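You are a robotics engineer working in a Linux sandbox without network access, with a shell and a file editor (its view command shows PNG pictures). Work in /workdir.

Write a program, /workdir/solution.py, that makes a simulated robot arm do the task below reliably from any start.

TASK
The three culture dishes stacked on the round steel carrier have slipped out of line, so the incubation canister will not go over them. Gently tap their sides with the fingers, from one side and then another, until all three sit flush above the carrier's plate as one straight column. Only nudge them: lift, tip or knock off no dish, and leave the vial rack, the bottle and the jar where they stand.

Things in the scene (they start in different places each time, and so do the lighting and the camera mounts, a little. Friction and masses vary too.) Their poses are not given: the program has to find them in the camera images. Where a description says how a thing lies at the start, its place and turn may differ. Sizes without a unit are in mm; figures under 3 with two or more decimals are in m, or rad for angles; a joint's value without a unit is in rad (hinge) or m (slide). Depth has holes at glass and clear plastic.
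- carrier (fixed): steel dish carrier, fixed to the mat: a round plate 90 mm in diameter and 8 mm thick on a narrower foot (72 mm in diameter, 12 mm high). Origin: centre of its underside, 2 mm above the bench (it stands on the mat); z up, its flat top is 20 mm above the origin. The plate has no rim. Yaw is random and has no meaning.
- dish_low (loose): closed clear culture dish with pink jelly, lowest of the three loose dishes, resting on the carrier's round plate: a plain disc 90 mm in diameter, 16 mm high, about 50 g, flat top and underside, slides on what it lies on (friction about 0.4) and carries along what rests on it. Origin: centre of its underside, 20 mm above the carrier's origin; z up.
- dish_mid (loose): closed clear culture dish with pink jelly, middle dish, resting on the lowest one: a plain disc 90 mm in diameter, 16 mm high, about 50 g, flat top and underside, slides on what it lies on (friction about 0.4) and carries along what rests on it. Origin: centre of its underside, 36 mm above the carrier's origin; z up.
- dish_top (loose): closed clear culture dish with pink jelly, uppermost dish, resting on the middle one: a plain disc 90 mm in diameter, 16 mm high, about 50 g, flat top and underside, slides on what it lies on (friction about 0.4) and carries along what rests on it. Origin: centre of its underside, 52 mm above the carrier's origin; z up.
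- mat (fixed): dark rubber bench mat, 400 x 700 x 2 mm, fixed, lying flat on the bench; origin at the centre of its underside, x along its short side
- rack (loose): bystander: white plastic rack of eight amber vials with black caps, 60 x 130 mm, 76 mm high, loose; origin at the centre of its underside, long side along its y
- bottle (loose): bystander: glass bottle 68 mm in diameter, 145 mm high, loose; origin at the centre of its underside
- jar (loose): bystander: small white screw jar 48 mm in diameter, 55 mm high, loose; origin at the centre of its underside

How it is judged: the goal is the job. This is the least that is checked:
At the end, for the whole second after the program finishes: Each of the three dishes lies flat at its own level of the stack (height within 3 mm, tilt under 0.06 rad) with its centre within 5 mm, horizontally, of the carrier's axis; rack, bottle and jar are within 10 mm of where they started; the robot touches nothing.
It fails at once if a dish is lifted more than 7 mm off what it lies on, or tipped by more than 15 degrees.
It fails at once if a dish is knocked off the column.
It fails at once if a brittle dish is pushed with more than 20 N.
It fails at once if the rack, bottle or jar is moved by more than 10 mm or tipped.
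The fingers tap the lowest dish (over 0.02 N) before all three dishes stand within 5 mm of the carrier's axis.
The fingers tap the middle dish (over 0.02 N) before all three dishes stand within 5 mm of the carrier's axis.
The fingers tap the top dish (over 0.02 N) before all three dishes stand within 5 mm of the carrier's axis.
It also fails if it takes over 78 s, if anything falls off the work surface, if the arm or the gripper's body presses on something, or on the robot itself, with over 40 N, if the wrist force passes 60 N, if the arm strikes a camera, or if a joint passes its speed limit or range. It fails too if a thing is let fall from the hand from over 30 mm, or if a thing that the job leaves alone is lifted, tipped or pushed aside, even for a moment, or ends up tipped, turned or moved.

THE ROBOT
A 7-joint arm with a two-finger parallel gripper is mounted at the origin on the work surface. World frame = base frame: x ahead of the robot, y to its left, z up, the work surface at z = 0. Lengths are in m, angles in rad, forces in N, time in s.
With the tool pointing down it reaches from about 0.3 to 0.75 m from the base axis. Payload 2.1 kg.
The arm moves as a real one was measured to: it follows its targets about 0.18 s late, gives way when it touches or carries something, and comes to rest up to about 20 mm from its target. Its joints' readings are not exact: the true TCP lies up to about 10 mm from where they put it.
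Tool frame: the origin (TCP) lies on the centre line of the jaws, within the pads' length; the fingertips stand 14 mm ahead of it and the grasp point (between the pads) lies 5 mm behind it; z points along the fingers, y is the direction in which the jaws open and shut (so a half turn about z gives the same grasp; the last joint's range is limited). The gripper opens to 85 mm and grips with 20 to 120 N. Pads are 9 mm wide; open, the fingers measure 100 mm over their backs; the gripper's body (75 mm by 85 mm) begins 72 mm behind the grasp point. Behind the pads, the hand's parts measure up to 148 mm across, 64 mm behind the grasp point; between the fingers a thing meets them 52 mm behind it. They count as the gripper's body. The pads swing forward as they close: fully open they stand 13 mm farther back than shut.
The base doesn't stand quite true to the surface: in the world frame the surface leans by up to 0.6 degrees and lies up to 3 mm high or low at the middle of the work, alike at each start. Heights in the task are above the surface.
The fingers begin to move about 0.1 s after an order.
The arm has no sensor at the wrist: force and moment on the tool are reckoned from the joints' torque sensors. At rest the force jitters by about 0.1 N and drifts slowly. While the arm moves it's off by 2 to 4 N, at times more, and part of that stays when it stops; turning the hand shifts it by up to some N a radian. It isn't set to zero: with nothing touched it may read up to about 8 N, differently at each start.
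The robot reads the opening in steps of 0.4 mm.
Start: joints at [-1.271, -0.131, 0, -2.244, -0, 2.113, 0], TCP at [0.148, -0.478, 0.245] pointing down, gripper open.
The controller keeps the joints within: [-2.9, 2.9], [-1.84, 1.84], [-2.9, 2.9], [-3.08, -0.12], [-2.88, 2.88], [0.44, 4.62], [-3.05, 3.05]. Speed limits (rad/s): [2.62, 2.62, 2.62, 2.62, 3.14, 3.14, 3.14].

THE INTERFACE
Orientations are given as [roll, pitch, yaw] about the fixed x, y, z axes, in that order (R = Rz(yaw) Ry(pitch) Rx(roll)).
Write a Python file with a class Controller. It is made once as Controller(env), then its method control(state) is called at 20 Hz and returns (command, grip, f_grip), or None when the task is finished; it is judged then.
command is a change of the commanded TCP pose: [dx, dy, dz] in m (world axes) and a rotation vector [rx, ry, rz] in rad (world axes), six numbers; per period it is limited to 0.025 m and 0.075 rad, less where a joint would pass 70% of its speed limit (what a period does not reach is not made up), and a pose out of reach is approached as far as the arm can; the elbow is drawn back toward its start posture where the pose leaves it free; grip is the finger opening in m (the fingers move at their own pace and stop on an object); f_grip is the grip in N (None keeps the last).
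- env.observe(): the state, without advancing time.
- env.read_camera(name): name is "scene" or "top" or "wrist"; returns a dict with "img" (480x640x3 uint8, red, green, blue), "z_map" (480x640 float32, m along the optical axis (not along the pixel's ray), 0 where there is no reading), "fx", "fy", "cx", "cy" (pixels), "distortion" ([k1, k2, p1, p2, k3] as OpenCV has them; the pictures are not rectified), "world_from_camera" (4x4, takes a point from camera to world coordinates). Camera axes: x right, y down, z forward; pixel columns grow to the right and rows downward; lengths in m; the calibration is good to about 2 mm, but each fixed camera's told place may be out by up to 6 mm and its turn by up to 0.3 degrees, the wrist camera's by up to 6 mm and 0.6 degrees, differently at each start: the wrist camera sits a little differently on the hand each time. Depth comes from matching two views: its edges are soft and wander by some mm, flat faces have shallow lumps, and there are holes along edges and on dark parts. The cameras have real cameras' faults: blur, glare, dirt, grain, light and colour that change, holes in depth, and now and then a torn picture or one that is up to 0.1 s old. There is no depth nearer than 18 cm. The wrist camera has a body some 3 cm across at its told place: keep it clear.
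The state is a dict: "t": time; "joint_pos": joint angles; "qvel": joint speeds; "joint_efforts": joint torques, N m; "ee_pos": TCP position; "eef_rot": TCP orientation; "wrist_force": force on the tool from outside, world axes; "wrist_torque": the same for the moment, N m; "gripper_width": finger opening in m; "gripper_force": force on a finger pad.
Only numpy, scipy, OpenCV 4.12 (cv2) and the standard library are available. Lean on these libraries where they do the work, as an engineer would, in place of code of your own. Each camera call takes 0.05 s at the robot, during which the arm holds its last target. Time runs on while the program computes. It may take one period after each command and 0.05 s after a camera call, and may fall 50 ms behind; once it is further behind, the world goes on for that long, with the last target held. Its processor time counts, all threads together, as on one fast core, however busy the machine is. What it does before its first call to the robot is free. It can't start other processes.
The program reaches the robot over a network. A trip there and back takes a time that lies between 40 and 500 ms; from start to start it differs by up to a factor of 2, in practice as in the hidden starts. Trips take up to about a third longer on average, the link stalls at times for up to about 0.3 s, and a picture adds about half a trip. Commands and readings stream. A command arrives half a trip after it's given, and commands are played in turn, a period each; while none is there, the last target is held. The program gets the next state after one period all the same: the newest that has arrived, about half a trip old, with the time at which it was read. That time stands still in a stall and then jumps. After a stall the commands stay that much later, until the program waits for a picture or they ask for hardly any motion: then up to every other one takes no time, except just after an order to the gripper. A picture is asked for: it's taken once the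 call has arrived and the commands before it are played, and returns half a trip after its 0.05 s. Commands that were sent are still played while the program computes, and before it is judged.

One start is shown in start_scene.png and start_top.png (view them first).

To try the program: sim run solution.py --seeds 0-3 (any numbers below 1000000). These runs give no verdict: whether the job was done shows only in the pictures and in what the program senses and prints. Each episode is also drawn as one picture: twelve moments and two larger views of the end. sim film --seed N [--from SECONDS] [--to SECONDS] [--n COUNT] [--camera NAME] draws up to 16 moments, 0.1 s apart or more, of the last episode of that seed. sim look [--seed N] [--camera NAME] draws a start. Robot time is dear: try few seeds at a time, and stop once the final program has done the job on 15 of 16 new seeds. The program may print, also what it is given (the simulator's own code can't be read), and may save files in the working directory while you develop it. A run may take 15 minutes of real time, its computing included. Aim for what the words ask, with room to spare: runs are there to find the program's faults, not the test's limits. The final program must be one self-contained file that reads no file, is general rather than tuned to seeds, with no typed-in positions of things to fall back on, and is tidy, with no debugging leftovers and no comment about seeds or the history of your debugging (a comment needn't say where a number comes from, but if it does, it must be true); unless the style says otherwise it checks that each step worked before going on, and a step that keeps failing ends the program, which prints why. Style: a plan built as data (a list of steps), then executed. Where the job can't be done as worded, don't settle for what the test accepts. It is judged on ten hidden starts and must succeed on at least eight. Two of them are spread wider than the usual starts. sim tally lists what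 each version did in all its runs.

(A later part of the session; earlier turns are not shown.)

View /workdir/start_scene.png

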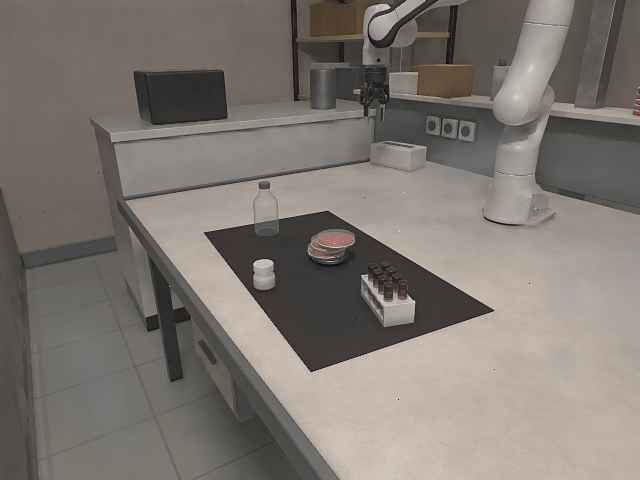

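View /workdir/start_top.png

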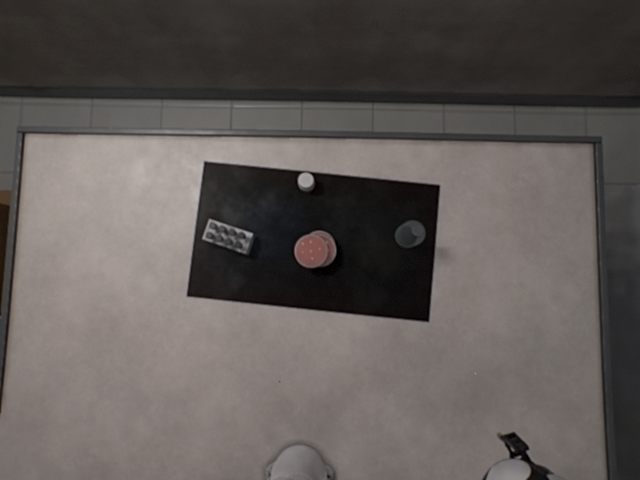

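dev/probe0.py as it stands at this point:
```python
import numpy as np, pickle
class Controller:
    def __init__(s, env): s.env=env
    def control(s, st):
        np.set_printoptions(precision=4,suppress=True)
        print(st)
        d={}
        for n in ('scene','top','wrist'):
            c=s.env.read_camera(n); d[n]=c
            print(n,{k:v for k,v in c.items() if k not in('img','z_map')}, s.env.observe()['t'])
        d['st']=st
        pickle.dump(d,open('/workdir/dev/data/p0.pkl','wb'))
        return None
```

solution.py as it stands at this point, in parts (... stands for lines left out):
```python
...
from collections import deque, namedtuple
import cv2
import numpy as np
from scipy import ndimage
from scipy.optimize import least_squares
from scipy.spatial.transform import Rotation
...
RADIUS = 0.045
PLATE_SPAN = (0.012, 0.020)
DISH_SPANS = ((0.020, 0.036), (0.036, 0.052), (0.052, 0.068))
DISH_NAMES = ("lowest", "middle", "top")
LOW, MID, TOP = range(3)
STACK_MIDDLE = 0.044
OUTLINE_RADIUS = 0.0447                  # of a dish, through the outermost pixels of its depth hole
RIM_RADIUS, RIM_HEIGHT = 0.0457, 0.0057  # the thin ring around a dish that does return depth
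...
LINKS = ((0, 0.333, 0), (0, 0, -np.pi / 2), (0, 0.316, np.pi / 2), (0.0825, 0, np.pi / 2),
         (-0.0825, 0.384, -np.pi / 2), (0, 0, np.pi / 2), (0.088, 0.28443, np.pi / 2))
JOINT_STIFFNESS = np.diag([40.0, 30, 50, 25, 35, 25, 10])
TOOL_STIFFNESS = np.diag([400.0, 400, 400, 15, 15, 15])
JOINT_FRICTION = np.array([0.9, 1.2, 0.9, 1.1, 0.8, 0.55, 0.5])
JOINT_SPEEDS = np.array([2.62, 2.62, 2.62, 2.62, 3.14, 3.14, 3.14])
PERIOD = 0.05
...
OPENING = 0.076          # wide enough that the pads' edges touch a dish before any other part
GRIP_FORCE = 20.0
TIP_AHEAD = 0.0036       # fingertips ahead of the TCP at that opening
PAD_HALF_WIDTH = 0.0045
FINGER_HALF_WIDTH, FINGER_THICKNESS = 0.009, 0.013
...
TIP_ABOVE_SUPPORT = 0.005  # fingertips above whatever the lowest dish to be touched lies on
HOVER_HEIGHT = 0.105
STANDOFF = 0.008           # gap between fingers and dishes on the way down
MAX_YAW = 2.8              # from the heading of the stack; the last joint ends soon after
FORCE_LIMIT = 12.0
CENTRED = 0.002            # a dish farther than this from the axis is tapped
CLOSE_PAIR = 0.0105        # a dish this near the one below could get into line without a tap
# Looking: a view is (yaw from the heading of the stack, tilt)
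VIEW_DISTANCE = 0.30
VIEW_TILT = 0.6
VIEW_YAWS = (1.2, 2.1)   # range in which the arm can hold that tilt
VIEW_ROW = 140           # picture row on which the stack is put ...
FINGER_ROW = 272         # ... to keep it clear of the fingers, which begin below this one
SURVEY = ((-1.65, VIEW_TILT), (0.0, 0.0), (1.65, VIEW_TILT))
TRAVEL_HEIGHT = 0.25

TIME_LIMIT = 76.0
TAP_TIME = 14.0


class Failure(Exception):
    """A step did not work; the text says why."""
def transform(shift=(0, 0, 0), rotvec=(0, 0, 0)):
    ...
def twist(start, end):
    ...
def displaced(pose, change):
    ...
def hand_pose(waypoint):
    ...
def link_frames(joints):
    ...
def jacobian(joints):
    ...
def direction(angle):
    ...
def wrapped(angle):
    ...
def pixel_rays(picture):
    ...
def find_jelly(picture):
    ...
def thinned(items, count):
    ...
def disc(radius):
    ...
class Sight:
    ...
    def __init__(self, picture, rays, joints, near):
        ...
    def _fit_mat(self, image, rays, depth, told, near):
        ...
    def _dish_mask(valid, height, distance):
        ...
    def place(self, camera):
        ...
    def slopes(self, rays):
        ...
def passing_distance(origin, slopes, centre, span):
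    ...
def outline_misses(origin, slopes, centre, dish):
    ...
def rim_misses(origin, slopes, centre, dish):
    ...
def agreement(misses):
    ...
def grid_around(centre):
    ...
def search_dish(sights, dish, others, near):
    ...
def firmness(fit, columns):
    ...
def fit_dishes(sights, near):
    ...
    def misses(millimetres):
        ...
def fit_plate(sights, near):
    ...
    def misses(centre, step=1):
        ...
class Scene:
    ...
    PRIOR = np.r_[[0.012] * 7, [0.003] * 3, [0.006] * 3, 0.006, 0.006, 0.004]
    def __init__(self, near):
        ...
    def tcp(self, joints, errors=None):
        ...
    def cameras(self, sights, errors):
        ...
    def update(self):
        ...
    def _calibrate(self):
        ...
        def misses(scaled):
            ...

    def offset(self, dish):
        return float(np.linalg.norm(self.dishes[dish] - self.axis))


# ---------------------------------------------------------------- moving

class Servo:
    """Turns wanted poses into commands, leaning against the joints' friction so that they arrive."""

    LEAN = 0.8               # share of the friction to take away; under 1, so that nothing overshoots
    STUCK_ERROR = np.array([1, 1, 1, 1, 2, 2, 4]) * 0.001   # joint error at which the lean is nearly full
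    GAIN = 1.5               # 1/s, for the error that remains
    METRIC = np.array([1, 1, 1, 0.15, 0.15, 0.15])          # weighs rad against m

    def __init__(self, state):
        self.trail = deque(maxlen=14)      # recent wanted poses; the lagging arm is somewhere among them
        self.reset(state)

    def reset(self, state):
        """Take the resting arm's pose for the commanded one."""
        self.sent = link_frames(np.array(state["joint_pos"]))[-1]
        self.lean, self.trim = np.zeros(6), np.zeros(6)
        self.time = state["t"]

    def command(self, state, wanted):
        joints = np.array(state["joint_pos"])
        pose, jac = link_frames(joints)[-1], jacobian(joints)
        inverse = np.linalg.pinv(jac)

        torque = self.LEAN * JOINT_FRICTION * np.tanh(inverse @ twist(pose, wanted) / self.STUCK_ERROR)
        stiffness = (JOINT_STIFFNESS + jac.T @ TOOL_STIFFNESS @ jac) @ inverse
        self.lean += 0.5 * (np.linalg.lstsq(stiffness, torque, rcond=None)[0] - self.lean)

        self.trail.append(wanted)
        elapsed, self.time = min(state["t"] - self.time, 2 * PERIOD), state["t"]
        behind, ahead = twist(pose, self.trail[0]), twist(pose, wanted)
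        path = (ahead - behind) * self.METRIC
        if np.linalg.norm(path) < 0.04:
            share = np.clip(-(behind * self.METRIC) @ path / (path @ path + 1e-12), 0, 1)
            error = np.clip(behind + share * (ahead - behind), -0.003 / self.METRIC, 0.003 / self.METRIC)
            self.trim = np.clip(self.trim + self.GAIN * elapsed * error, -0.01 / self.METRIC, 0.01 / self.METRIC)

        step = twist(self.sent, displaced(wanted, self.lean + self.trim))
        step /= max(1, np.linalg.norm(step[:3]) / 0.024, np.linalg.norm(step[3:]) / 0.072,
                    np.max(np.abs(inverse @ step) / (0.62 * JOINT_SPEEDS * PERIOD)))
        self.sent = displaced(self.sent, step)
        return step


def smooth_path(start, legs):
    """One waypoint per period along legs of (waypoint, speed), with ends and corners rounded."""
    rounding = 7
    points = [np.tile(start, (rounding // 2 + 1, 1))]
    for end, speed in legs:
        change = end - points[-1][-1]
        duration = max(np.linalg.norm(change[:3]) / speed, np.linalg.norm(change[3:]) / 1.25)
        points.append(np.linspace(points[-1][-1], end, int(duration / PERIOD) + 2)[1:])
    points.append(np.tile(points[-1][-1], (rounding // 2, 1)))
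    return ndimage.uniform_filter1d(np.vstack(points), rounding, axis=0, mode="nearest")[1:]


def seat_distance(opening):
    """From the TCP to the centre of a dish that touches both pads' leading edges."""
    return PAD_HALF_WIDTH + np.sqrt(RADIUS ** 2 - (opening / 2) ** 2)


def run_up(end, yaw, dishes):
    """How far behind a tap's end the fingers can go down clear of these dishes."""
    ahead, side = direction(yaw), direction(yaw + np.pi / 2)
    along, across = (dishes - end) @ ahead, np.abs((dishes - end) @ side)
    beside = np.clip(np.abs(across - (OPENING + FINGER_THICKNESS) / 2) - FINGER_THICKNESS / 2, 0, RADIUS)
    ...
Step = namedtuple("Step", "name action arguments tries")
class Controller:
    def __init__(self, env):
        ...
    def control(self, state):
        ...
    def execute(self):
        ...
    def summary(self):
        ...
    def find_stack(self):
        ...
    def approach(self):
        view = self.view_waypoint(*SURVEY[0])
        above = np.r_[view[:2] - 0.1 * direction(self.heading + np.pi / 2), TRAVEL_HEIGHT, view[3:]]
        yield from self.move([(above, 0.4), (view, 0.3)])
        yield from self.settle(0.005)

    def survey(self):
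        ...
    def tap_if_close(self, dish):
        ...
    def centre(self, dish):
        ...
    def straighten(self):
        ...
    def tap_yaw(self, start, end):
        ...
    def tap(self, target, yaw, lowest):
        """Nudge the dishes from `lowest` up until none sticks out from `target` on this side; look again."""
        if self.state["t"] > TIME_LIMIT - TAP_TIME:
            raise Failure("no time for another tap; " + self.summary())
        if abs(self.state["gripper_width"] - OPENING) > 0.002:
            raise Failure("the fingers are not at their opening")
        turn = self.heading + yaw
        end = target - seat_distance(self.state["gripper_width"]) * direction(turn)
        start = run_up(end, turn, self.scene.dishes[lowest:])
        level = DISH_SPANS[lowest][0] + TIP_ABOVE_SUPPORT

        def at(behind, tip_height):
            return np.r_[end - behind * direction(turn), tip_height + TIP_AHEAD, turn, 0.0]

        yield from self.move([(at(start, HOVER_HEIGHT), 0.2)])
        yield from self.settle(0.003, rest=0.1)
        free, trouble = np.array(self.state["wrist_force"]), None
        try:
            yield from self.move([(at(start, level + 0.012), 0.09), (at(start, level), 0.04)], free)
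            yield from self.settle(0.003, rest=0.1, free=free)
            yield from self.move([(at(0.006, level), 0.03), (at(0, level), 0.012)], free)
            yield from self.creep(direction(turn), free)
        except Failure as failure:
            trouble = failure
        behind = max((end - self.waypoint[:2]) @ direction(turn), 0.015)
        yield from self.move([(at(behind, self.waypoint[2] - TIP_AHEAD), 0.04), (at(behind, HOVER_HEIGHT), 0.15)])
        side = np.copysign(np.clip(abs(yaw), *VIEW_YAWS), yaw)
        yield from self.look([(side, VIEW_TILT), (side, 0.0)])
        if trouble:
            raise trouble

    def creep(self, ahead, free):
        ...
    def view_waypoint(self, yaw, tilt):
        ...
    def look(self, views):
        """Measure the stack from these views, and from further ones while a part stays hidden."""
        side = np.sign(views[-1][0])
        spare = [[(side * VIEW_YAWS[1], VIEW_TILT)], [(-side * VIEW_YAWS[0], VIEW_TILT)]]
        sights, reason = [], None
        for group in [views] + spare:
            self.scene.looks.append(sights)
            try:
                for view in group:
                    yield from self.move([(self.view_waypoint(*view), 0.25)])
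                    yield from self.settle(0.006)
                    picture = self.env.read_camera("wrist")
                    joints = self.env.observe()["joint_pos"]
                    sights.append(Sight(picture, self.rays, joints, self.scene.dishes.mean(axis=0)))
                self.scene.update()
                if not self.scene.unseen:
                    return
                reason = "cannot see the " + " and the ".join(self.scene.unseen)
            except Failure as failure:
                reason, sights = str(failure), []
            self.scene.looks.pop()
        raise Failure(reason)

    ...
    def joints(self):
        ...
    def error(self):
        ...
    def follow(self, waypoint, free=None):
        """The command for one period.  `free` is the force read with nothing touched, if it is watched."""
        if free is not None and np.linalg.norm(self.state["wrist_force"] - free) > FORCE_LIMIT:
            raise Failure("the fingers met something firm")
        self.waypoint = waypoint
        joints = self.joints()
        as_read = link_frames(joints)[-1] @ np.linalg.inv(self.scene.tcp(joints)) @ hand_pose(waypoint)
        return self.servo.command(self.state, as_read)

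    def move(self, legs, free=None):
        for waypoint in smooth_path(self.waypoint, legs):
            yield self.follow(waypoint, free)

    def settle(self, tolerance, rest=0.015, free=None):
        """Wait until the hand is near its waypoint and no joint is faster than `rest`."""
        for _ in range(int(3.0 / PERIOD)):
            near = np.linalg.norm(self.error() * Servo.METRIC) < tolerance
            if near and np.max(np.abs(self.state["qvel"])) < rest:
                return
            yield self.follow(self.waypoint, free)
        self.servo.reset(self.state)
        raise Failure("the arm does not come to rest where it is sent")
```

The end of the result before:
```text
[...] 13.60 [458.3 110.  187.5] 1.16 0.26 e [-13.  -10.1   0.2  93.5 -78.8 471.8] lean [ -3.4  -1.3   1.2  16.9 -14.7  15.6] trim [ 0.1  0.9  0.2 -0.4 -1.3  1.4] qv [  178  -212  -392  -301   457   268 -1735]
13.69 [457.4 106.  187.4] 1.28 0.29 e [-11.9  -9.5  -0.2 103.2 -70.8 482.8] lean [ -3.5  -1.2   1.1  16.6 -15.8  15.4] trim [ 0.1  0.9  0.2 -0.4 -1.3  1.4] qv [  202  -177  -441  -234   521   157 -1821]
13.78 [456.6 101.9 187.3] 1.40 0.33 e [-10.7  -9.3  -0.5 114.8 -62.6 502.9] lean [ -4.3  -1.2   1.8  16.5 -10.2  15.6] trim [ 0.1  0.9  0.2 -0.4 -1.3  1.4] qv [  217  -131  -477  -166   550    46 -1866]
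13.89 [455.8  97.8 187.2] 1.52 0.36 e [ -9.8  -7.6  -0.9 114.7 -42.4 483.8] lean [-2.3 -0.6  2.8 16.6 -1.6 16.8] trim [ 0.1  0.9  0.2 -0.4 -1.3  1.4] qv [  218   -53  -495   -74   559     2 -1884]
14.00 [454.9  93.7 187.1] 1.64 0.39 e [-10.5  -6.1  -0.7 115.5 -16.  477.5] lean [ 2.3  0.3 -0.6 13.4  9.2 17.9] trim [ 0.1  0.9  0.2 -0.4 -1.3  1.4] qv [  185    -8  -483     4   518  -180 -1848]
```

```bash
cd /workdir; cat > dev/arm.py <<'E'
import sys,pickle;sys.path.insert(0,'.')
import numpy as np, solution as S
from solution import link_frames,jacobian,twist,displaced
Q0=np.array([-1.271,-0.131,0,-2.244,0,2.113,0])
MASS=[4.97,.65,3.23,3.59,1.23,1.67,1.8];COM=[(0,0,-.05),(0,-.03,0),(.03,.04,-.07),(-.05,.1,.03),(-.01,.04,-.04),(.06,-.01,-.01),(0,0,-.14)]
def inertia(q,arm):
    F=np.array(link_frames(q));ax,o=F[:,:3,2],F[:,:3,3];M=np.eye(7)*arm
    for i in range(7):
        p=F[i,:3,:3]@COM[i]+o[i];Jv=np.zeros((3,7));Jw=np.zeros((3,7));Jv[:,:i+1]=np.cross(ax[:i+1],p-o[:i+1]).T;Jw[:,:i+1]=ax[:i+1].T
        M+=MASS[i]*Jv.T@Jv+.01*Jw.T@Jw
    return M
P0=dict(kx=400,kr=15,kd=1.,dx=37,arm=.1,null=.02,delay=.1,f=S.JOINT_FRICTION.copy(),visc=0.,bz=0.)
class Arm:
    def __init__(s,P,q=Q0):
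        s.P=P;s.q=q.copy();s.qd=q.copy();s.v=np.zeros(7);s.cmd=link_frames(q)[-1];s.t=0;s.fr=np.zeros(7)
    def play(s,cmd):
        s.cmd=cmd
        J=jacobian(s.qd);Jp=np.linalg.pinv(J);pull=np.zeros(7);pull[2]=-s.qd[2]
        s.qd=s.qd+s.P['null']*(np.eye(7)-Jp@J)@pull
        for _ in range(2): s.qd=s.qd+Jp@twist(link_frames(s.qd)[-1],cmd)
    def run(s,T=.05,n=5):
        P=s.P;J=jacobian(s.q);K=S.JOINT_STIFFNESS+J.T@np.diag([P['kx']]*3+[P['kr']]*3)@J
        D=P['kd']*(np.diag([4,6,5,5,3,2,1.])+J.T@np.diag([P['dx']]*3+[2]*3)@J)+P['visc']*np.eye(7)
        M=inertia(s.q,P['arm']);h=T/n;A=np.linalg.inv(M+h*D);f=P['f']
        for _ in range(n):
            v=A@(M@s.v+h*(K@(s.qd-s.q)+J[2]*P['bz']+s.fr))
            for it in range(6):
                for j in range(7):
                    new=min(max(s.fr[j]-v[j]/(h*A[j,j]),-f[j]),f[j]);v+=h*A[:,j]*(new-s.fr[j]);s.fr[j]=new
            s.v=v;s.q=s.q+h*v
        s.t+=T
def replay(P,log,N):
    a=Arm(P,np.array(log[0][0]['joint_pos']));ts=[0];qs=[a.q]
    for l in log[:N]: a.play(l[3]);a.run();ts.append(a.t);qs.append(a.q)
    return np.array(ts),np.array(qs)
if __name__=='__main__':
    from scipy.optimize import least_squares
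    np.set_printoptions(precision=3,suppress=True,linewidth=200)
    pics,log,pl=pickle.load(open('dev/data/r_428_114.pkl','rb'))
    print([round(p[2]['t'],2) for p in pics]);print([(i,round(l[0]['t']-i*.05,2)) for i,l in enumerate(log[:330]) if i%15==0])
    for l in log[:330:20]:print(round(l[0]['t'],1),l[0]['joint_pos'])
    N=135;t=np.array([l[0]['t'] for l in log[:N]]);q=np.array([l[0]['joint_pos'] for l in log[:N]]);off=np.median((t-np.arange(N)*.05)[10:])
    def PP(x): return dict(P0,kx=x[0]*400,kd=x[1],arm=x[2]*.1,null=x[3]*.02,delay=x[4]*.1,bz=x[5],f=x[6:13]*P0['f'],kr=15*x[13],visc=x[14])
    def res(x,show=False):
        P=PP(x);ts,qs=replay(P,log,N);qm=np.array([np.interp(t-off-P['delay'],ts,qs[:,j]) for j in range(7)]).T
        e=(link_frames(qm)[-1][:,:3,3]-link_frames(q)[-1][:,:3,3])*1e3
        if show:print(np.c_[t,e,(qm-q)*1e3][::5])
        return np.r_[e.ravel(),(qm-q).ravel()*100,(x-x0)*3]
    x0=np.array([1,1,1,2,1.5,-1]+[1]*8+[0.]);s=least_squares(res,x0,diff_step=.02,loss='soft_l1',max_nfev=12,bounds=([.2,.1,.1,0,-5,-9]+[.2]*8+[-1],9));print(PP(s.x));res(s.x,1)
    pickle.dump(PP(s.x),open('dev/armP.pkl','wb'))
E
time OMP_NUM_THREADS=1 OPENBLAS_NUM_THREADS=1 python3 dev/arm.py
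```

```text
[0.21, 0.57, 7.99, 27.67, 43.89, 44.12]
[(0, 0.0), (15, 0.62), (30, 0.64), (45, 0.63), (60, 0.64), (75, 0.64), (90, 0.64), (105, 0.63), (120, 0.61), (135, 0.64), (150, 0.9), (165, 0.9), (180, 0.89), (195, 0.89), (210, 0.9), (225, 0.88), (240, 0.9), (255, 0.9), (270, 0.9), (285, 0.9), (300, 0.9), (315, 0.89)]
0.0 [-1.271 -0.13   0.    -2.246  0.     2.113 -0.   ]
1.6 [-1.049 -0.594  0.268 -2.694  0.078  2.275  0.437]
2.6 [-0.865 -0.707  1.183 -2.47   0.058  2.153  1.555]
3.6 [-1.044 -0.592  1.601 -2.281  0.021  2.088  1.887]
4.6 [-1.03  -0.565  1.597 -2.278 -0.008  2.082  1.9  ]
5.6 [-1.037 -0.538  1.602 -2.278 -0.033  2.082  1.905]
6.6 [-1.045 -0.525  1.595 -2.279 -0.041  2.082  1.915]
7.6 [-1.044 -0.52   1.595 -2.279 -0.047  2.082  1.919]
8.9 [-0.598 -0.416  1.1   -2.503 -0.102  2.382  1.474]
9.9 [-0.104 -0.146  0.386 -2.407  0.072  2.299  0.072]
10.9 [ 0.018 -0.106  0.275 -2.368  0.031  2.265  0.017]
11.9 [ 0.1   -0.104  0.194 -2.37   0.029  2.265  0.017]
12.9 [ 0.152 -0.103  0.136 -2.37   0.02   2.265  0.017]
13.9 [ 0.273 -0.215 -0.121 -2.542  0.26   2.46  -1.073]
14.9 [ 0.247  0.118 -0.344 -2.125  0.475  1.783 -2.519]
15.9 [ 0.132  0.175 -0.215 -2.039  0.416  1.709 -2.607]
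16.9 [ 0.054  0.168 -0.138 -2.057  0.406  1.724 -2.607]
{'kx': np.float64(1047.9690371055617), 'kr': np.float64(77.4925088307304), 'kd': np.float64(0.711108089380617), 'dx': 37, 'arm': np.float64(0.09676398729308955), 'null': np.float64(0.07365671460021105), 'delay': np.float64(0.2879927698699815), 'f': array([1.64 , 7.961, 1.635, 1.8  , 4.434, 2.119, 4.419]), 'visc': np.float64(-0.9776433527242023), 'bz': np.float64(-0.03231355643836403)}
[[   0.       0.       0.       0.       0.       0.       0.       0.       0.       0.       0.   ]
 [   0.892   -0.031   -0.103    0.157   -0.134   -0.001    0.015    0.389   -0.001   -0.251   -0.005]
 [   1.142   -1.298   -4.509    1.117   -2.848   35.462   -4.879   49.899    4.408  -48.381  -39.765]
 [   1.375   -0.419   -4.144    0.429   -1.75    44.66    -9.398   55.812    4.358  -56.843  -34.51 ]
 [   1.642   -6.597   -0.649   -1.123   12.704   -1.147  -24.31    -3.005  -20.246  -11.264  -12.262]
 [   1.883    3.704   -4.884    1.283   22.13    50.826  -40.092   34.002  -48.416  -12.741   10.95 ]
 [   2.142    9.137    3.745   -0.253   39.236   77.91   -44.455   40.171  -75.41    -9.017   51.619]
 [   2.392    9.75     7.178    1.657   45.915   62.529  -44.534   17.385  -62.639   18.982   35.16 ]
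 [   2.642   -8.451   12.276    1.827   55.094  -25.069  -24.091  -18.038   28.144   -7.802  -19.912]
 [   2.883   -7.018    7.02    -1.662   19.044    7.208    0.007    0.9      0.009  -18.412    3.325]
 [   3.133   -4.467    4.379   -6.325  -16.479   34.417   26.553    6.075  -15.884   -9.899    3.325]
 [   3.392    4.182   -3.065    0.258  -27.038   34.432    7.795   10.311  -15.89    -2.679   -7.561]
 [   3.642    1.841    1.605   -0.018  -14.185   28.402    9.248    9.003  -15.836   -2.666   -0.257]
 [   3.883    0.844    2.371   -1.116  -11.341    9.949   13.082    7.045   -6.765   -1.524   13.583]
 [   4.142    0.603    3.061   -1.027   -8.973    0.565   12.779    6.977   -0.175   -1.501   14.363]
 [   4.392    2.895   -3.596    0.081  -19.924    0.555    6.497    6.969    3.473   -3.426   -4.171]
 [   4.642    2.365   -3.622    0.466  -16.929    0.543   -0.114    6.341   12.625   -4.915  -13.837]
 [   4.892   -0.366   -0.471   -0.998   -8.57    -1.544   -0.478    3.506   20.175   -4.882  -12.817]
 [   5.142   -1.609    1.271   -1.146   -1.571  -17.545   -3.316    1.892   35.476   -4.875  -12.323]
 [   5.367   -1.459    0.926   -1.158   -2.293  -25.679   -3.687    1.901   42.746   -4.877  -12.316]
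 [   5.642    0.444   -2.766    1.296   -0.45   -46.486  -15.769    1.25    59.793   -4.867  -18.969]
 [   5.883   -1.599   -3.004    0.786    6.216  -70.08   -19.508   -2.091   79.932   -7.675  -32.432]
 [   6.133   -3.666   -0.434   -1.772    3.998  -80.17   -20.685   -2.21   114.555   -9.549  -46.179]
 [   6.392   -2.527   -1.646   -0.158    5.023  -90.014  -27.335   -2.226  124.248   -9.534  -89.347]
 [   6.608   -2.629   -1.47    -0.349    5.035  -95.913  -29.481   -2.228  135.123   -9.681 -104.096]
 [   6.892   -1.099   -5.57     3.012   10.645 -168.759  -39.578   -2.221  179.585  -15.956 -106.887]
 [   7.125   -3.757   -2.952    1.124   15.13  -210.505  -39.815   -2.229  224.285  -23.667 -123.523]]

real	0m45.299s
user	0m44.809s
sys	0m0.071s
```

```bash
cd /workdir; python3 - <<'E'
s=open('dev/arm.py').read()
s=s.replace("pull=np.zeros(7);pull[2]=-s.qd[2]","pull=(Q0-s.qd)*np.array([0,1,0,1,1,1,0])*s.P.get('oth',0);pull[2]=-s.qd[2]")
s=s[:s.index("if __name__")]+'''
if __name__=='__main__':
    from scipy.optimize import least_squares
    np.set_printoptions(precision=2,suppress=True,linewidth=200)
    pics,log,pl=pickle.load(open('dev/data/r_428_114.pkl','rb'));log=log[178:]
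    N=200;t=np.array([l[0]['t'] for l in log[:N]]);q=np.array([l[0]['joint_pos'] for l in log[:N]]);off=np.median((t-np.arange(N)*.05)[10:])
    def PP(x): return dict(P0,kx=x[0]*400,kd=x[1],arm=x[2]*.1,null=x[3]*.02,delay=x[4]*.1,bz=x[5],f=x[6:13]*P0['f'],kr=15*x[13],visc=x[14],oth=x[15])
    def res(x,show=False):
        P=PP(x);a=Arm(P,q[4]);a.qd[:3]+=x[16]*np.array([.1,0,-.1]);ts=[0];qs=[a.q]
        for l in log[:N]: a.play(l[3]);a.run();ts.append(a.t);qs.append(a.q)
        qs=np.array(qs);qm=np.array([np.interp(t-off-P['delay'],ts,qs[:,j]) for j in range(7)]).T
        e=(link_frames(qm)[-1][:,:3,3]-link_frames(q)[-1][:,:3,3])*1e3
        if show:print(np.c_[t,e,(qm-q)*1e3][::5])
        return np.r_[e[15:].ravel(),(qm-q)[15:].ravel()*100,(x-x0)*3]
    x0=np.array([1,1,1,1.8,2,-1]+[1]*8+[0.1,0.1,0.1])
    def jac(x):
        r=res(x);return np.array([(res(x+.03*e)-r)/.03 for e in np.eye(len(x))]).T
    s=least_squares(res,x0,jac,loss='soft_l1',max_nfev=14,bounds=([.2,.1,.1,0,-5,-9]+[.2]*8+[-1,-1,-3],9));print(PP(s.x));res(s.x,1)
    pickle.dump(PP(s.x),open('dev/armP.pkl','wb'))
'''
open('dev/arm.py','w').write(s)
E
time OMP_NUM_THREADS=1 OPENBLAS_NUM_THREADS=1 python3 dev/arm.py
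```

```text
{'kx': np.float64(309.4070014507928), 'kr': np.float64(7.9370739109733615), 'kd': np.float64(0.8684596594209888), 'dx': 37, 'arm': np.float64(0.017695882695337093), 'null': np.float64(0.03892750009280893), 'delay': np.float64(0.2565554141659305), 'f': array([0.79, 0.58, 1.79, 1.89, 0.98, 0.47, 0.51]), 'visc': np.float64(-0.5102906731267175), 'bz': np.float64(-0.36736712418469253), 'oth': np.float64(1.1474750347392444)}
[[   9.8     5.27    1.88   -1.46   30.25   55.35  -42.73   63.02   -0.    -60.01 -137.38]
 [  10.05   -0.88   -0.84    0.85   -6.84   -8.91    7.09   -8.06    0.73    5.35   14.65]
 [  10.3    -3.55   -1.      3.16    2.05  -18.95   -0.09  -12.35    0.92   -1.81   14.33]
 [  10.54   -3.1    -2.32    2.93    0.82  -17.97   -1.11  -12.01   -1.37   -1.79    2.19]
 [  10.8    -1.12   -1.51    3.66    1.78  -14.02   -1.84   -6.26   -2.91   -1.82   -3.72]
 [  11.05   -0.66    0.97    3.84    4.7   -11.28   -0.56   -2.99   -2.92   -1.81   -3.72]
 [  11.29   -0.38    0.62    3.94    3.22  -11.08   -0.01   -2.58   -2.92   -1.8    -3.36]
 [  11.54   -0.95    0.77    2.25    2.94   -7.49    0.67   -2.58   -2.93   -1.81   -3.36]
 [  11.8    -0.84    0.18    2.05    1.99   -7.05    0.23   -2.59   -2.71   -1.83   -3.38]
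 [  12.03   -0.67    0.08    2.4     0.99   -7.73   -0.39   -2.58    1.15   -1.83   -3.37]
 [  12.31   -0.38   -0.93    2.37   -1.27   -7.63   -0.86   -2.57    2.62   -1.83   -3.38]
 [  12.54   -0.51   -0.44    2.4    -1.21   -7.71    0.27   -2.57    2.35   -1.81   -3.35]
 [  12.81   -1.2     1.84    2.43    1.19   -7.79    2.83   -2.58    2.35   -1.82   -3.38]
 [  13.03   -1.42    0.96    2.28   -0.01   -7.77    2.34   -2.57    2.34   -3.52   -3.36]
 [  13.28   -5.32    6.01    1.24    7.21   -3.07    6.81    3.92    2.93  -20.23   11.86]
 [  13.55   -4.96    6.87   -1.26    7.56    3.04    5.52    5.      9.63  -18.33    0.48]
 [  13.78   -4.01    5.75    0.02    6.39   -0.25    3.25    3.89    8.76  -17.31   -4.72]
 [  14.04   -4.16    7.03    1.16    6.09   -4.04    5.78    1.5     4.62  -16.03   -2.72]
 [  14.3    -4.55    5.31   -2.06    3.43  -11.36    8.95  -19.93    6.75   15.     -4.67]
 [  14.55   -4.73    2.94   -0.8    -4.72  -21.19   11.68  -27.79    3.01   20.55   -1.02]
 [  14.8    -4.42    2.64   -1.13   -5.68  -21.67   11.47  -29.83    2.44   22.73    0.45]
 [  15.05   -6.77   -1.76   -2.99   -0.14  -21.59   -7.29  -38.77    7.87   21.45   -8.28]
 [  15.29   -8.98   -0.13   -3.56    1.27  -27.07   -2.22  -46.91    3.03   26.38   -4.83]
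 [  15.53   -9.04    3.25   -2.23    5.55  -31.05    4.82  -46.16   -4.1    27.96   -4.82]
 [  15.8    -5.48    3.55   -0.34    4.94  -26.47    7.74  -33.09   -7.16   24.02   -4.83]
 [  16.05   -3.23    2.37    0.37    1.04  -20.56    8.24  -23.52   -5.9    18.86   -4.82]
 [  16.29   -2.92    2.05    0.09    0.57  -18.54    7.91  -21.77   -5.51   17.96   -4.83]
 [  16.55   -2.63    2.5     0.3     2.05  -18.48    8.21  -20.7    -6.63   18.15   -4.83]
 [  16.8    -2.18    2.89    0.63    2.94  -18.48    8.4   -19.53   -6.9    18.18   -4.82]
 [  17.05   -2.35    2.47    0.44    2.7   -18.48    7.55  -20.17   -6.63   18.18   -4.82]
 [  17.3    -1.86    0.78    0.66   -0.48  -18.24    4.98  -20.16   -2.72   17.53   -9.58]
 [  17.52   -2.02    1.5     0.21    1.22  -17.4     5.3   -20.17   -3.24   18.05  -10.91]
 [  17.8    -2.36    4.78    0.42    6.37  -17.86    7.38  -20.17   -3.24   18.26  -10.95]
 [  18.05   -2.24    4.37    0.4     6.75  -17.85    6.11  -20.13   -3.26   18.26  -10.95]
 [  18.3    -2.13   -0.25    0.49    4.76   -8.36    0.48   -6.93  -10.79    3.53    6.04]
 [  18.54   -1.57    3.76   -2.62   12.51    2.8     1.37   -0.57  -10.34    4.58    7.51]
 [  18.79   -2.87    3.52   -3.21   10.65    0.87   -0.3    -6.19   -3.78    5.65    2.94]
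 [  19.05   -2.51    1.63   -1.97    7.27   -2.06   -3.55   -7.74    3.45    3.87    1.17]
 [  19.29   -1.72   -0.11   -1.45   11.88   -3.11  -11.12   -8.6    10.3     7.03   -1.45]
 [  19.52   -0.89    0.77   -0.53   28.81   -2.08  -20.63   -7.92   20.31   18.22   -4.39]]

real	1m5.745s
user	1m5.162s
sys	0m0.131s
```

```bash
cd /workdir; python3 - <<'E'
s=open('solution.py').read()
a=s.index('class Servo:');b=s.index('def smooth_path')
s=s[:a]+'''class Servo:
    """Turns wanted poses into commands under which the soft, sticking arm does arrive there.

    The command leads each joint by most of what its friction takes, in the direction in which the
    joint last had to move.  Where precision counts, the error that remains is summed into a trim.
    """

    LEAD = 0.8               # share of the friction that is made up for
    REVERSAL = 0.002         # wanted joint travel over which the lead changes sides
    GAIN = 1.2               # of the trim, 1/s
    UNSTICK = 0.3
    METRIC = np.array([1, 1, 1, 0.15, 0.15, 0.15])   # weighs rad against m

    def __init__(self, state):
        self.trail = deque(maxlen=14)      # recent wanted poses; the lagging arm is somewhere among them
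        self.reset(state)

    def reset(self, state):
        """Take the resting arm's pose for the commanded one."""
        self.sent = link_frames(np.array(state["joint_pos"]))[-1]
        self.trail.append(self.sent)
        self.sense, self.trim = np.zeros(7), np.zeros(6)
        self.time = state["t"]

    def command(self, state, wanted, precise):
        joints = np.array(state["joint_pos"])
        pose, jac = link_frames(joints)[-1], jacobian(joints)
        inverse = np.linalg.pinv(jac)
        travel = twist(self.trail[-1], wanted)
        self.trail.append(wanted)
        elapsed, self.time = min(state["t"] - self.time, 2 * PERIOD), state["t"]

        if precise:
            correction = self.GAIN * elapsed * self._path_error(pose)
            self.trim = np.clip(self.trim + correction, -0.012 / self.METRIC, 0.012 / self.METRIC)
            travel += self.UNSTICK * correction
        else:
            self.trim *= 0.97
        self.sense = np.clip(self.sense + inverse @ travel / self.REVERSAL, -1, 1)
        stiffness = (JOINT_STIFFNESS + jac.T @ TOOL_STIFFNESS @ jac) @ inverse
        lead = np.linalg.lstsq(stiffness, self.LEAD * JOINT_FRICTION * self.sense, rcond=None)[0]
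        self.lean = lead

        step = twist(self.sent, displaced(wanted, lead + self.trim))
        step /= max(1, np.linalg.norm(step[:3]) / 0.024, np.linalg.norm(step[3:]) / 0.072,
                    np.max(np.abs(inverse @ step) / (0.62 * JOINT_SPEEDS * PERIOD)))
        self.sent = displaced(self.sent, step)
        return step

    def _path_error(self, pose):
        """From the pose to the nearest point of the trail, so that mere lag does not count."""
        errors = np.array([twist(pose, wanted) for wanted in self.trail]) * self.METRIC
        starts, runs = errors[:-1], np.diff(errors, axis=0)
        shares = np.clip(-(starts * runs).sum(1) / ((runs * runs).sum(1) + 1e-14), 0, 1)
        nearest = starts + runs * shares[:, None]
        return np.clip(nearest[np.argmin(np.linalg.norm(nearest, axis=1))], -0.004, 0.004) / self.METRIC


'''+s[b:]
s=s.replace("return self.servo.command(self.state, as_read)","return self.servo.command(self.state, as_read, precise=free is not None)")
a=s.index('    def settle(')
s=s[:a]+'''    def settle(self, tolerance, speed, free=None):
        """Wait until the hand is this near its waypoint and this slow."""
        for _ in range(int(3.0 / PERIOD)):
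            motion = jacobian(self.joints()) @ self.state["qvel"]
            if np.linalg.norm(self.error() * Servo.METRIC) < tolerance and np.linalg.norm(motion * Servo.METRIC) < speed:
                return
            yield self.follow(self.waypoint, free)
        self.servo.reset(self.state)
        raise Failure("the arm does not come to rest where it is sent")
'''
s=s.replace('''        above = np.r_[view[:2] - 0.1 * direction(self.heading + np.pi / 2), TRAVEL_HEIGHT, view[3:]]
        yield from self.move([(above, 0.4), (view, 0.3)])
        yield from self.settle(0.005)
''','''        bearings = np.linspace(np.arctan2(self.waypoint[1], self.waypoint[0]), self.heading, 7)[1:-1]
        yaws = np.linspace(self.waypoint[3], view[3], 7)[1:-1]
        arc = [np.r_[TRAVEL_RADIUS * direction(bearing), TRAVEL_HEIGHT, yaw, 0.0]
               for bearing, yaw in zip(bearings, yaws)]
        yield from self.move([(waypoint, 0.4) for waypoint in arc] + [(view, 0.3)])
        yield from self.settle(0.02, 0.05)
''')
s=s.replace("TRAVEL_HEIGHT = 0.25","TRAVEL_HEIGHT = 0.25\nTRAVEL_RADIUS = 0.58     # nearer the base, the elbow would swing out on the way")
s=s.replace("self.settle(0.006)","self.settle(0.02, 0.006)")
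s=s.replace("self.settle(0.003, rest=0.1)\n","self.settle(0.012, 0.03)\n")
s=s.replace("self.settle(0.003, rest=0.1, free=free)","self.settle(0.004, 0.02, free)")
open('solution.py','w').write(s)
E
cat > dev/mock.py <<'E'
import sys;sys.path.insert(0,'dev')
from arm import *
from solution import *
import solution as S
from multiprocessing import Pool
pics=pickle.load(open('dev/data/p0.pkl','rb'));W=pics['wrist']
MOUNT=np.linalg.inv(link_frames(pics['st']['joint_pos'])[-1])@W['world_from_camera']
class C(Controller):
    def __init__(s,c,rng):
        Controller.__init__(s,None);s.c=c;s.rng=rng;s.ph=None;s.res=[];s.n=0;s.q3=[]
    def find_stack(s):
        yield np.zeros(6)
        s.scene=Scene(s.c);s.heading=np.arctan2(s.c[1],s.c[0]);s.mount=MOUNT;s.aim=np.array([0,-.156,1])
    def look(s,views):
        for v in views:
            yield from s.move([(s.view_waypoint(*v),.25)]);yield from s.settle(.02,.006);s.q3.append(s.joints()[2])
            for _ in range(5): yield np.zeros(6)
        s.scene.dishes=np.tile(s.c,(3,1));
        if s.n<3: s.scene.dishes[s.n:]+=direction(s.rng.uniform(0,6.28))*s.rng.uniform(.012,.03)
        s.n+=1
    def tap_if_close(s,d): yield np.zeros(6)
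    def tap(s,target,yaw,lowest):
        s.ph=[];s.u=direction(s.heading+yaw);s.res.append(s.ph);s.ph.append(s.u)
        yield from Controller.tap(s,target,yaw,lowest)
def episode(a):
    seed,cfg=a;rng=np.random.default_rng(seed)
    for k,v in cfg.items(): setattr(Servo if hasattr(Servo,k) else S,k,v)
    P=dict(P0,null=.039,oth=1,arm=.05,f=P0['f']*rng.uniform(.75,1.35,7),bz=rng.uniform(-2,0),kx=rng.uniform(350,450))
    lag=rng.integers(4,9);arm=Arm(P);c=direction(rng.uniform(-.35,.35))*rng.uniform(.42,.64);ctl=C(c,rng)
    hist=[(0,arm.q,arm.v)]*lag;cmd=arm.cmd;d=seat_distance(.076)
    while 1:
        t,q,v=hist[-lag];T=link_frames(q)[-1]
        r=ctl.control(dict(t=t,joint_pos=q,qvel=v+rng.normal(0,.003,7),ee_pos=T[:3,3],eef_rot=[0,0,-1.271],wrist_force=np.zeros(3),gripper_width=.076))
        if r is None:break
        cmd=displaced(cmd,r[0]);arm.play(cmd);arm.run(n=3);hist.append((arm.t,arm.q,arm.v))
        T=link_frames(arm.q)[-1]
        if ctl.ph is not None and T[2,3]<.06:
            p=(T@[d,0,-.015,1])[:3]-np.r_[c,.0436];u=ctl.u;ctl.ph.append([p[:2]@u,p[1]*u[0]-p[0]*u[1],p[2]])
    out=[]
    for ph in ctl.res:
        a=np.array(ph[1:])*1e3
        if len(a)==0: continue
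        m=a[:,0]>a[:,0].max()-6;i=a[:,0].argmax()
        # final dish place: pushed by either pad normal
        n=np.array([[.536,.844],[.536,-.844]]);e=np.linalg.solve(n,(a[:,:2]@n.T).max(0))
        out.append([e[0],e[1],np.linalg.norm(e),np.abs(a[:i][m[:i],2]).max(),a[:,2].min()])
    return out,arm.t,np.abs(ctl.q3).max(),ctl.q3[0]
if __name__=='__main__':
    np.set_printoptions(precision=2,suppress=True,linewidth=200)
    import io,contextlib
    for cfg in eval(sys.argv[1]):
        with Pool(4) as p: R=p.map(episode,[(s,cfg) for s in range(12)])
        a=np.array([x for r in R for x in r[0]]);print('CFG',cfg,len(a),'mean',a.mean(0),'sd',a.std(0),'max',np.abs(a).max(0),'T',np.mean([r[1] for r in R]).round(1),max(r[1] for r in R),'q3',max(r[2] for r in R),np.array([r[3] for r in R]).max())
E
export OMP_NUM_THREADS=1 OPENBLAS_NUM_THREADS=1; time python3 dev/mock.py "[{},dict(LEAD=0.),dict(UNSTICK=0),dict(GAIN=.7),dict(GAIN=2.),dict(LEAD=1.),dict(REVERSAL=.005)]" | grep -v Done
```

```text
CFG {} 36 mean [ 0.61  0.08  0.94  0.63 -2.59] sd [1.14 0.54 1.05 0.53 1.22] max [4.49 1.86 4.5  3.22 5.29] T 43.6 47.549999999999436 q3 0.7355284569655471 0.5086836952591685
CFG {'LEAD': 0.0} 36 mean [-0.06 -0.04  0.42  1.78 -3.61] sd [0.49 0.23 0.36 1.37 2.99] max [ 1.8   0.68  1.8   5.08 10.01] T 46.8 52.79999999999914 q3 0.6996910775343487 0.4932810235993083
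CFG {'UNSTICK': 0} 36 mean [ 0.76 -0.06  1.04  0.59 -2.57] sd [1.38 0.42 1.26 0.36 1.27] max [4.51 1.62 4.53 2.34 5.28] T 43.6 46.149999999999515 q3 0.7355284569655471 0.5086836952591685
CFG {'GAIN': 0.7} 36 mean [ 0.62  0.04  1.19  0.93 -2.57] sd [1.31 0.55 0.98 0.79 1.17] max [4.28 1.5  4.32 3.97 5.37] T 43.5 47.09999999999946 q3 0.7355284569655471 0.5086836952591685
CFG {'GAIN': 2.0} 36 mean [ 1.12  0.01  1.38  0.8  -2.68] sd [1.52 0.7  1.47 0.53 1.24] max [5.04 2.31 5.07 2.75 5.59] T 44.9 47.399999999999444 q3 0.7355284569655471 0.5086836952591685
CFG {'LEAD': 1.0} 36 mean [ 1.03 -0.08  1.27  0.51 -2.36] sd [1.2  0.6  1.11 0.19 1.01] max [4.47 1.79 4.81 0.78 3.84] T 44.4 49.34999999999933 q3 0.7461625939975947 0.5123640157300842
CFG {'REVERSAL': 0.005} 36 mean [ 0.78  0.07  1.08  0.58 -2.45] sd [1.31 0.44 1.16 0.3  1.22] max [4.57 1.14 4.59 1.8  4.86] T 44.4 49.499999999999325 q3 0.7442891554945068 0.5092922651699044

real	0m55.977s
user	3m32.593s
sys	0m0.606s
```

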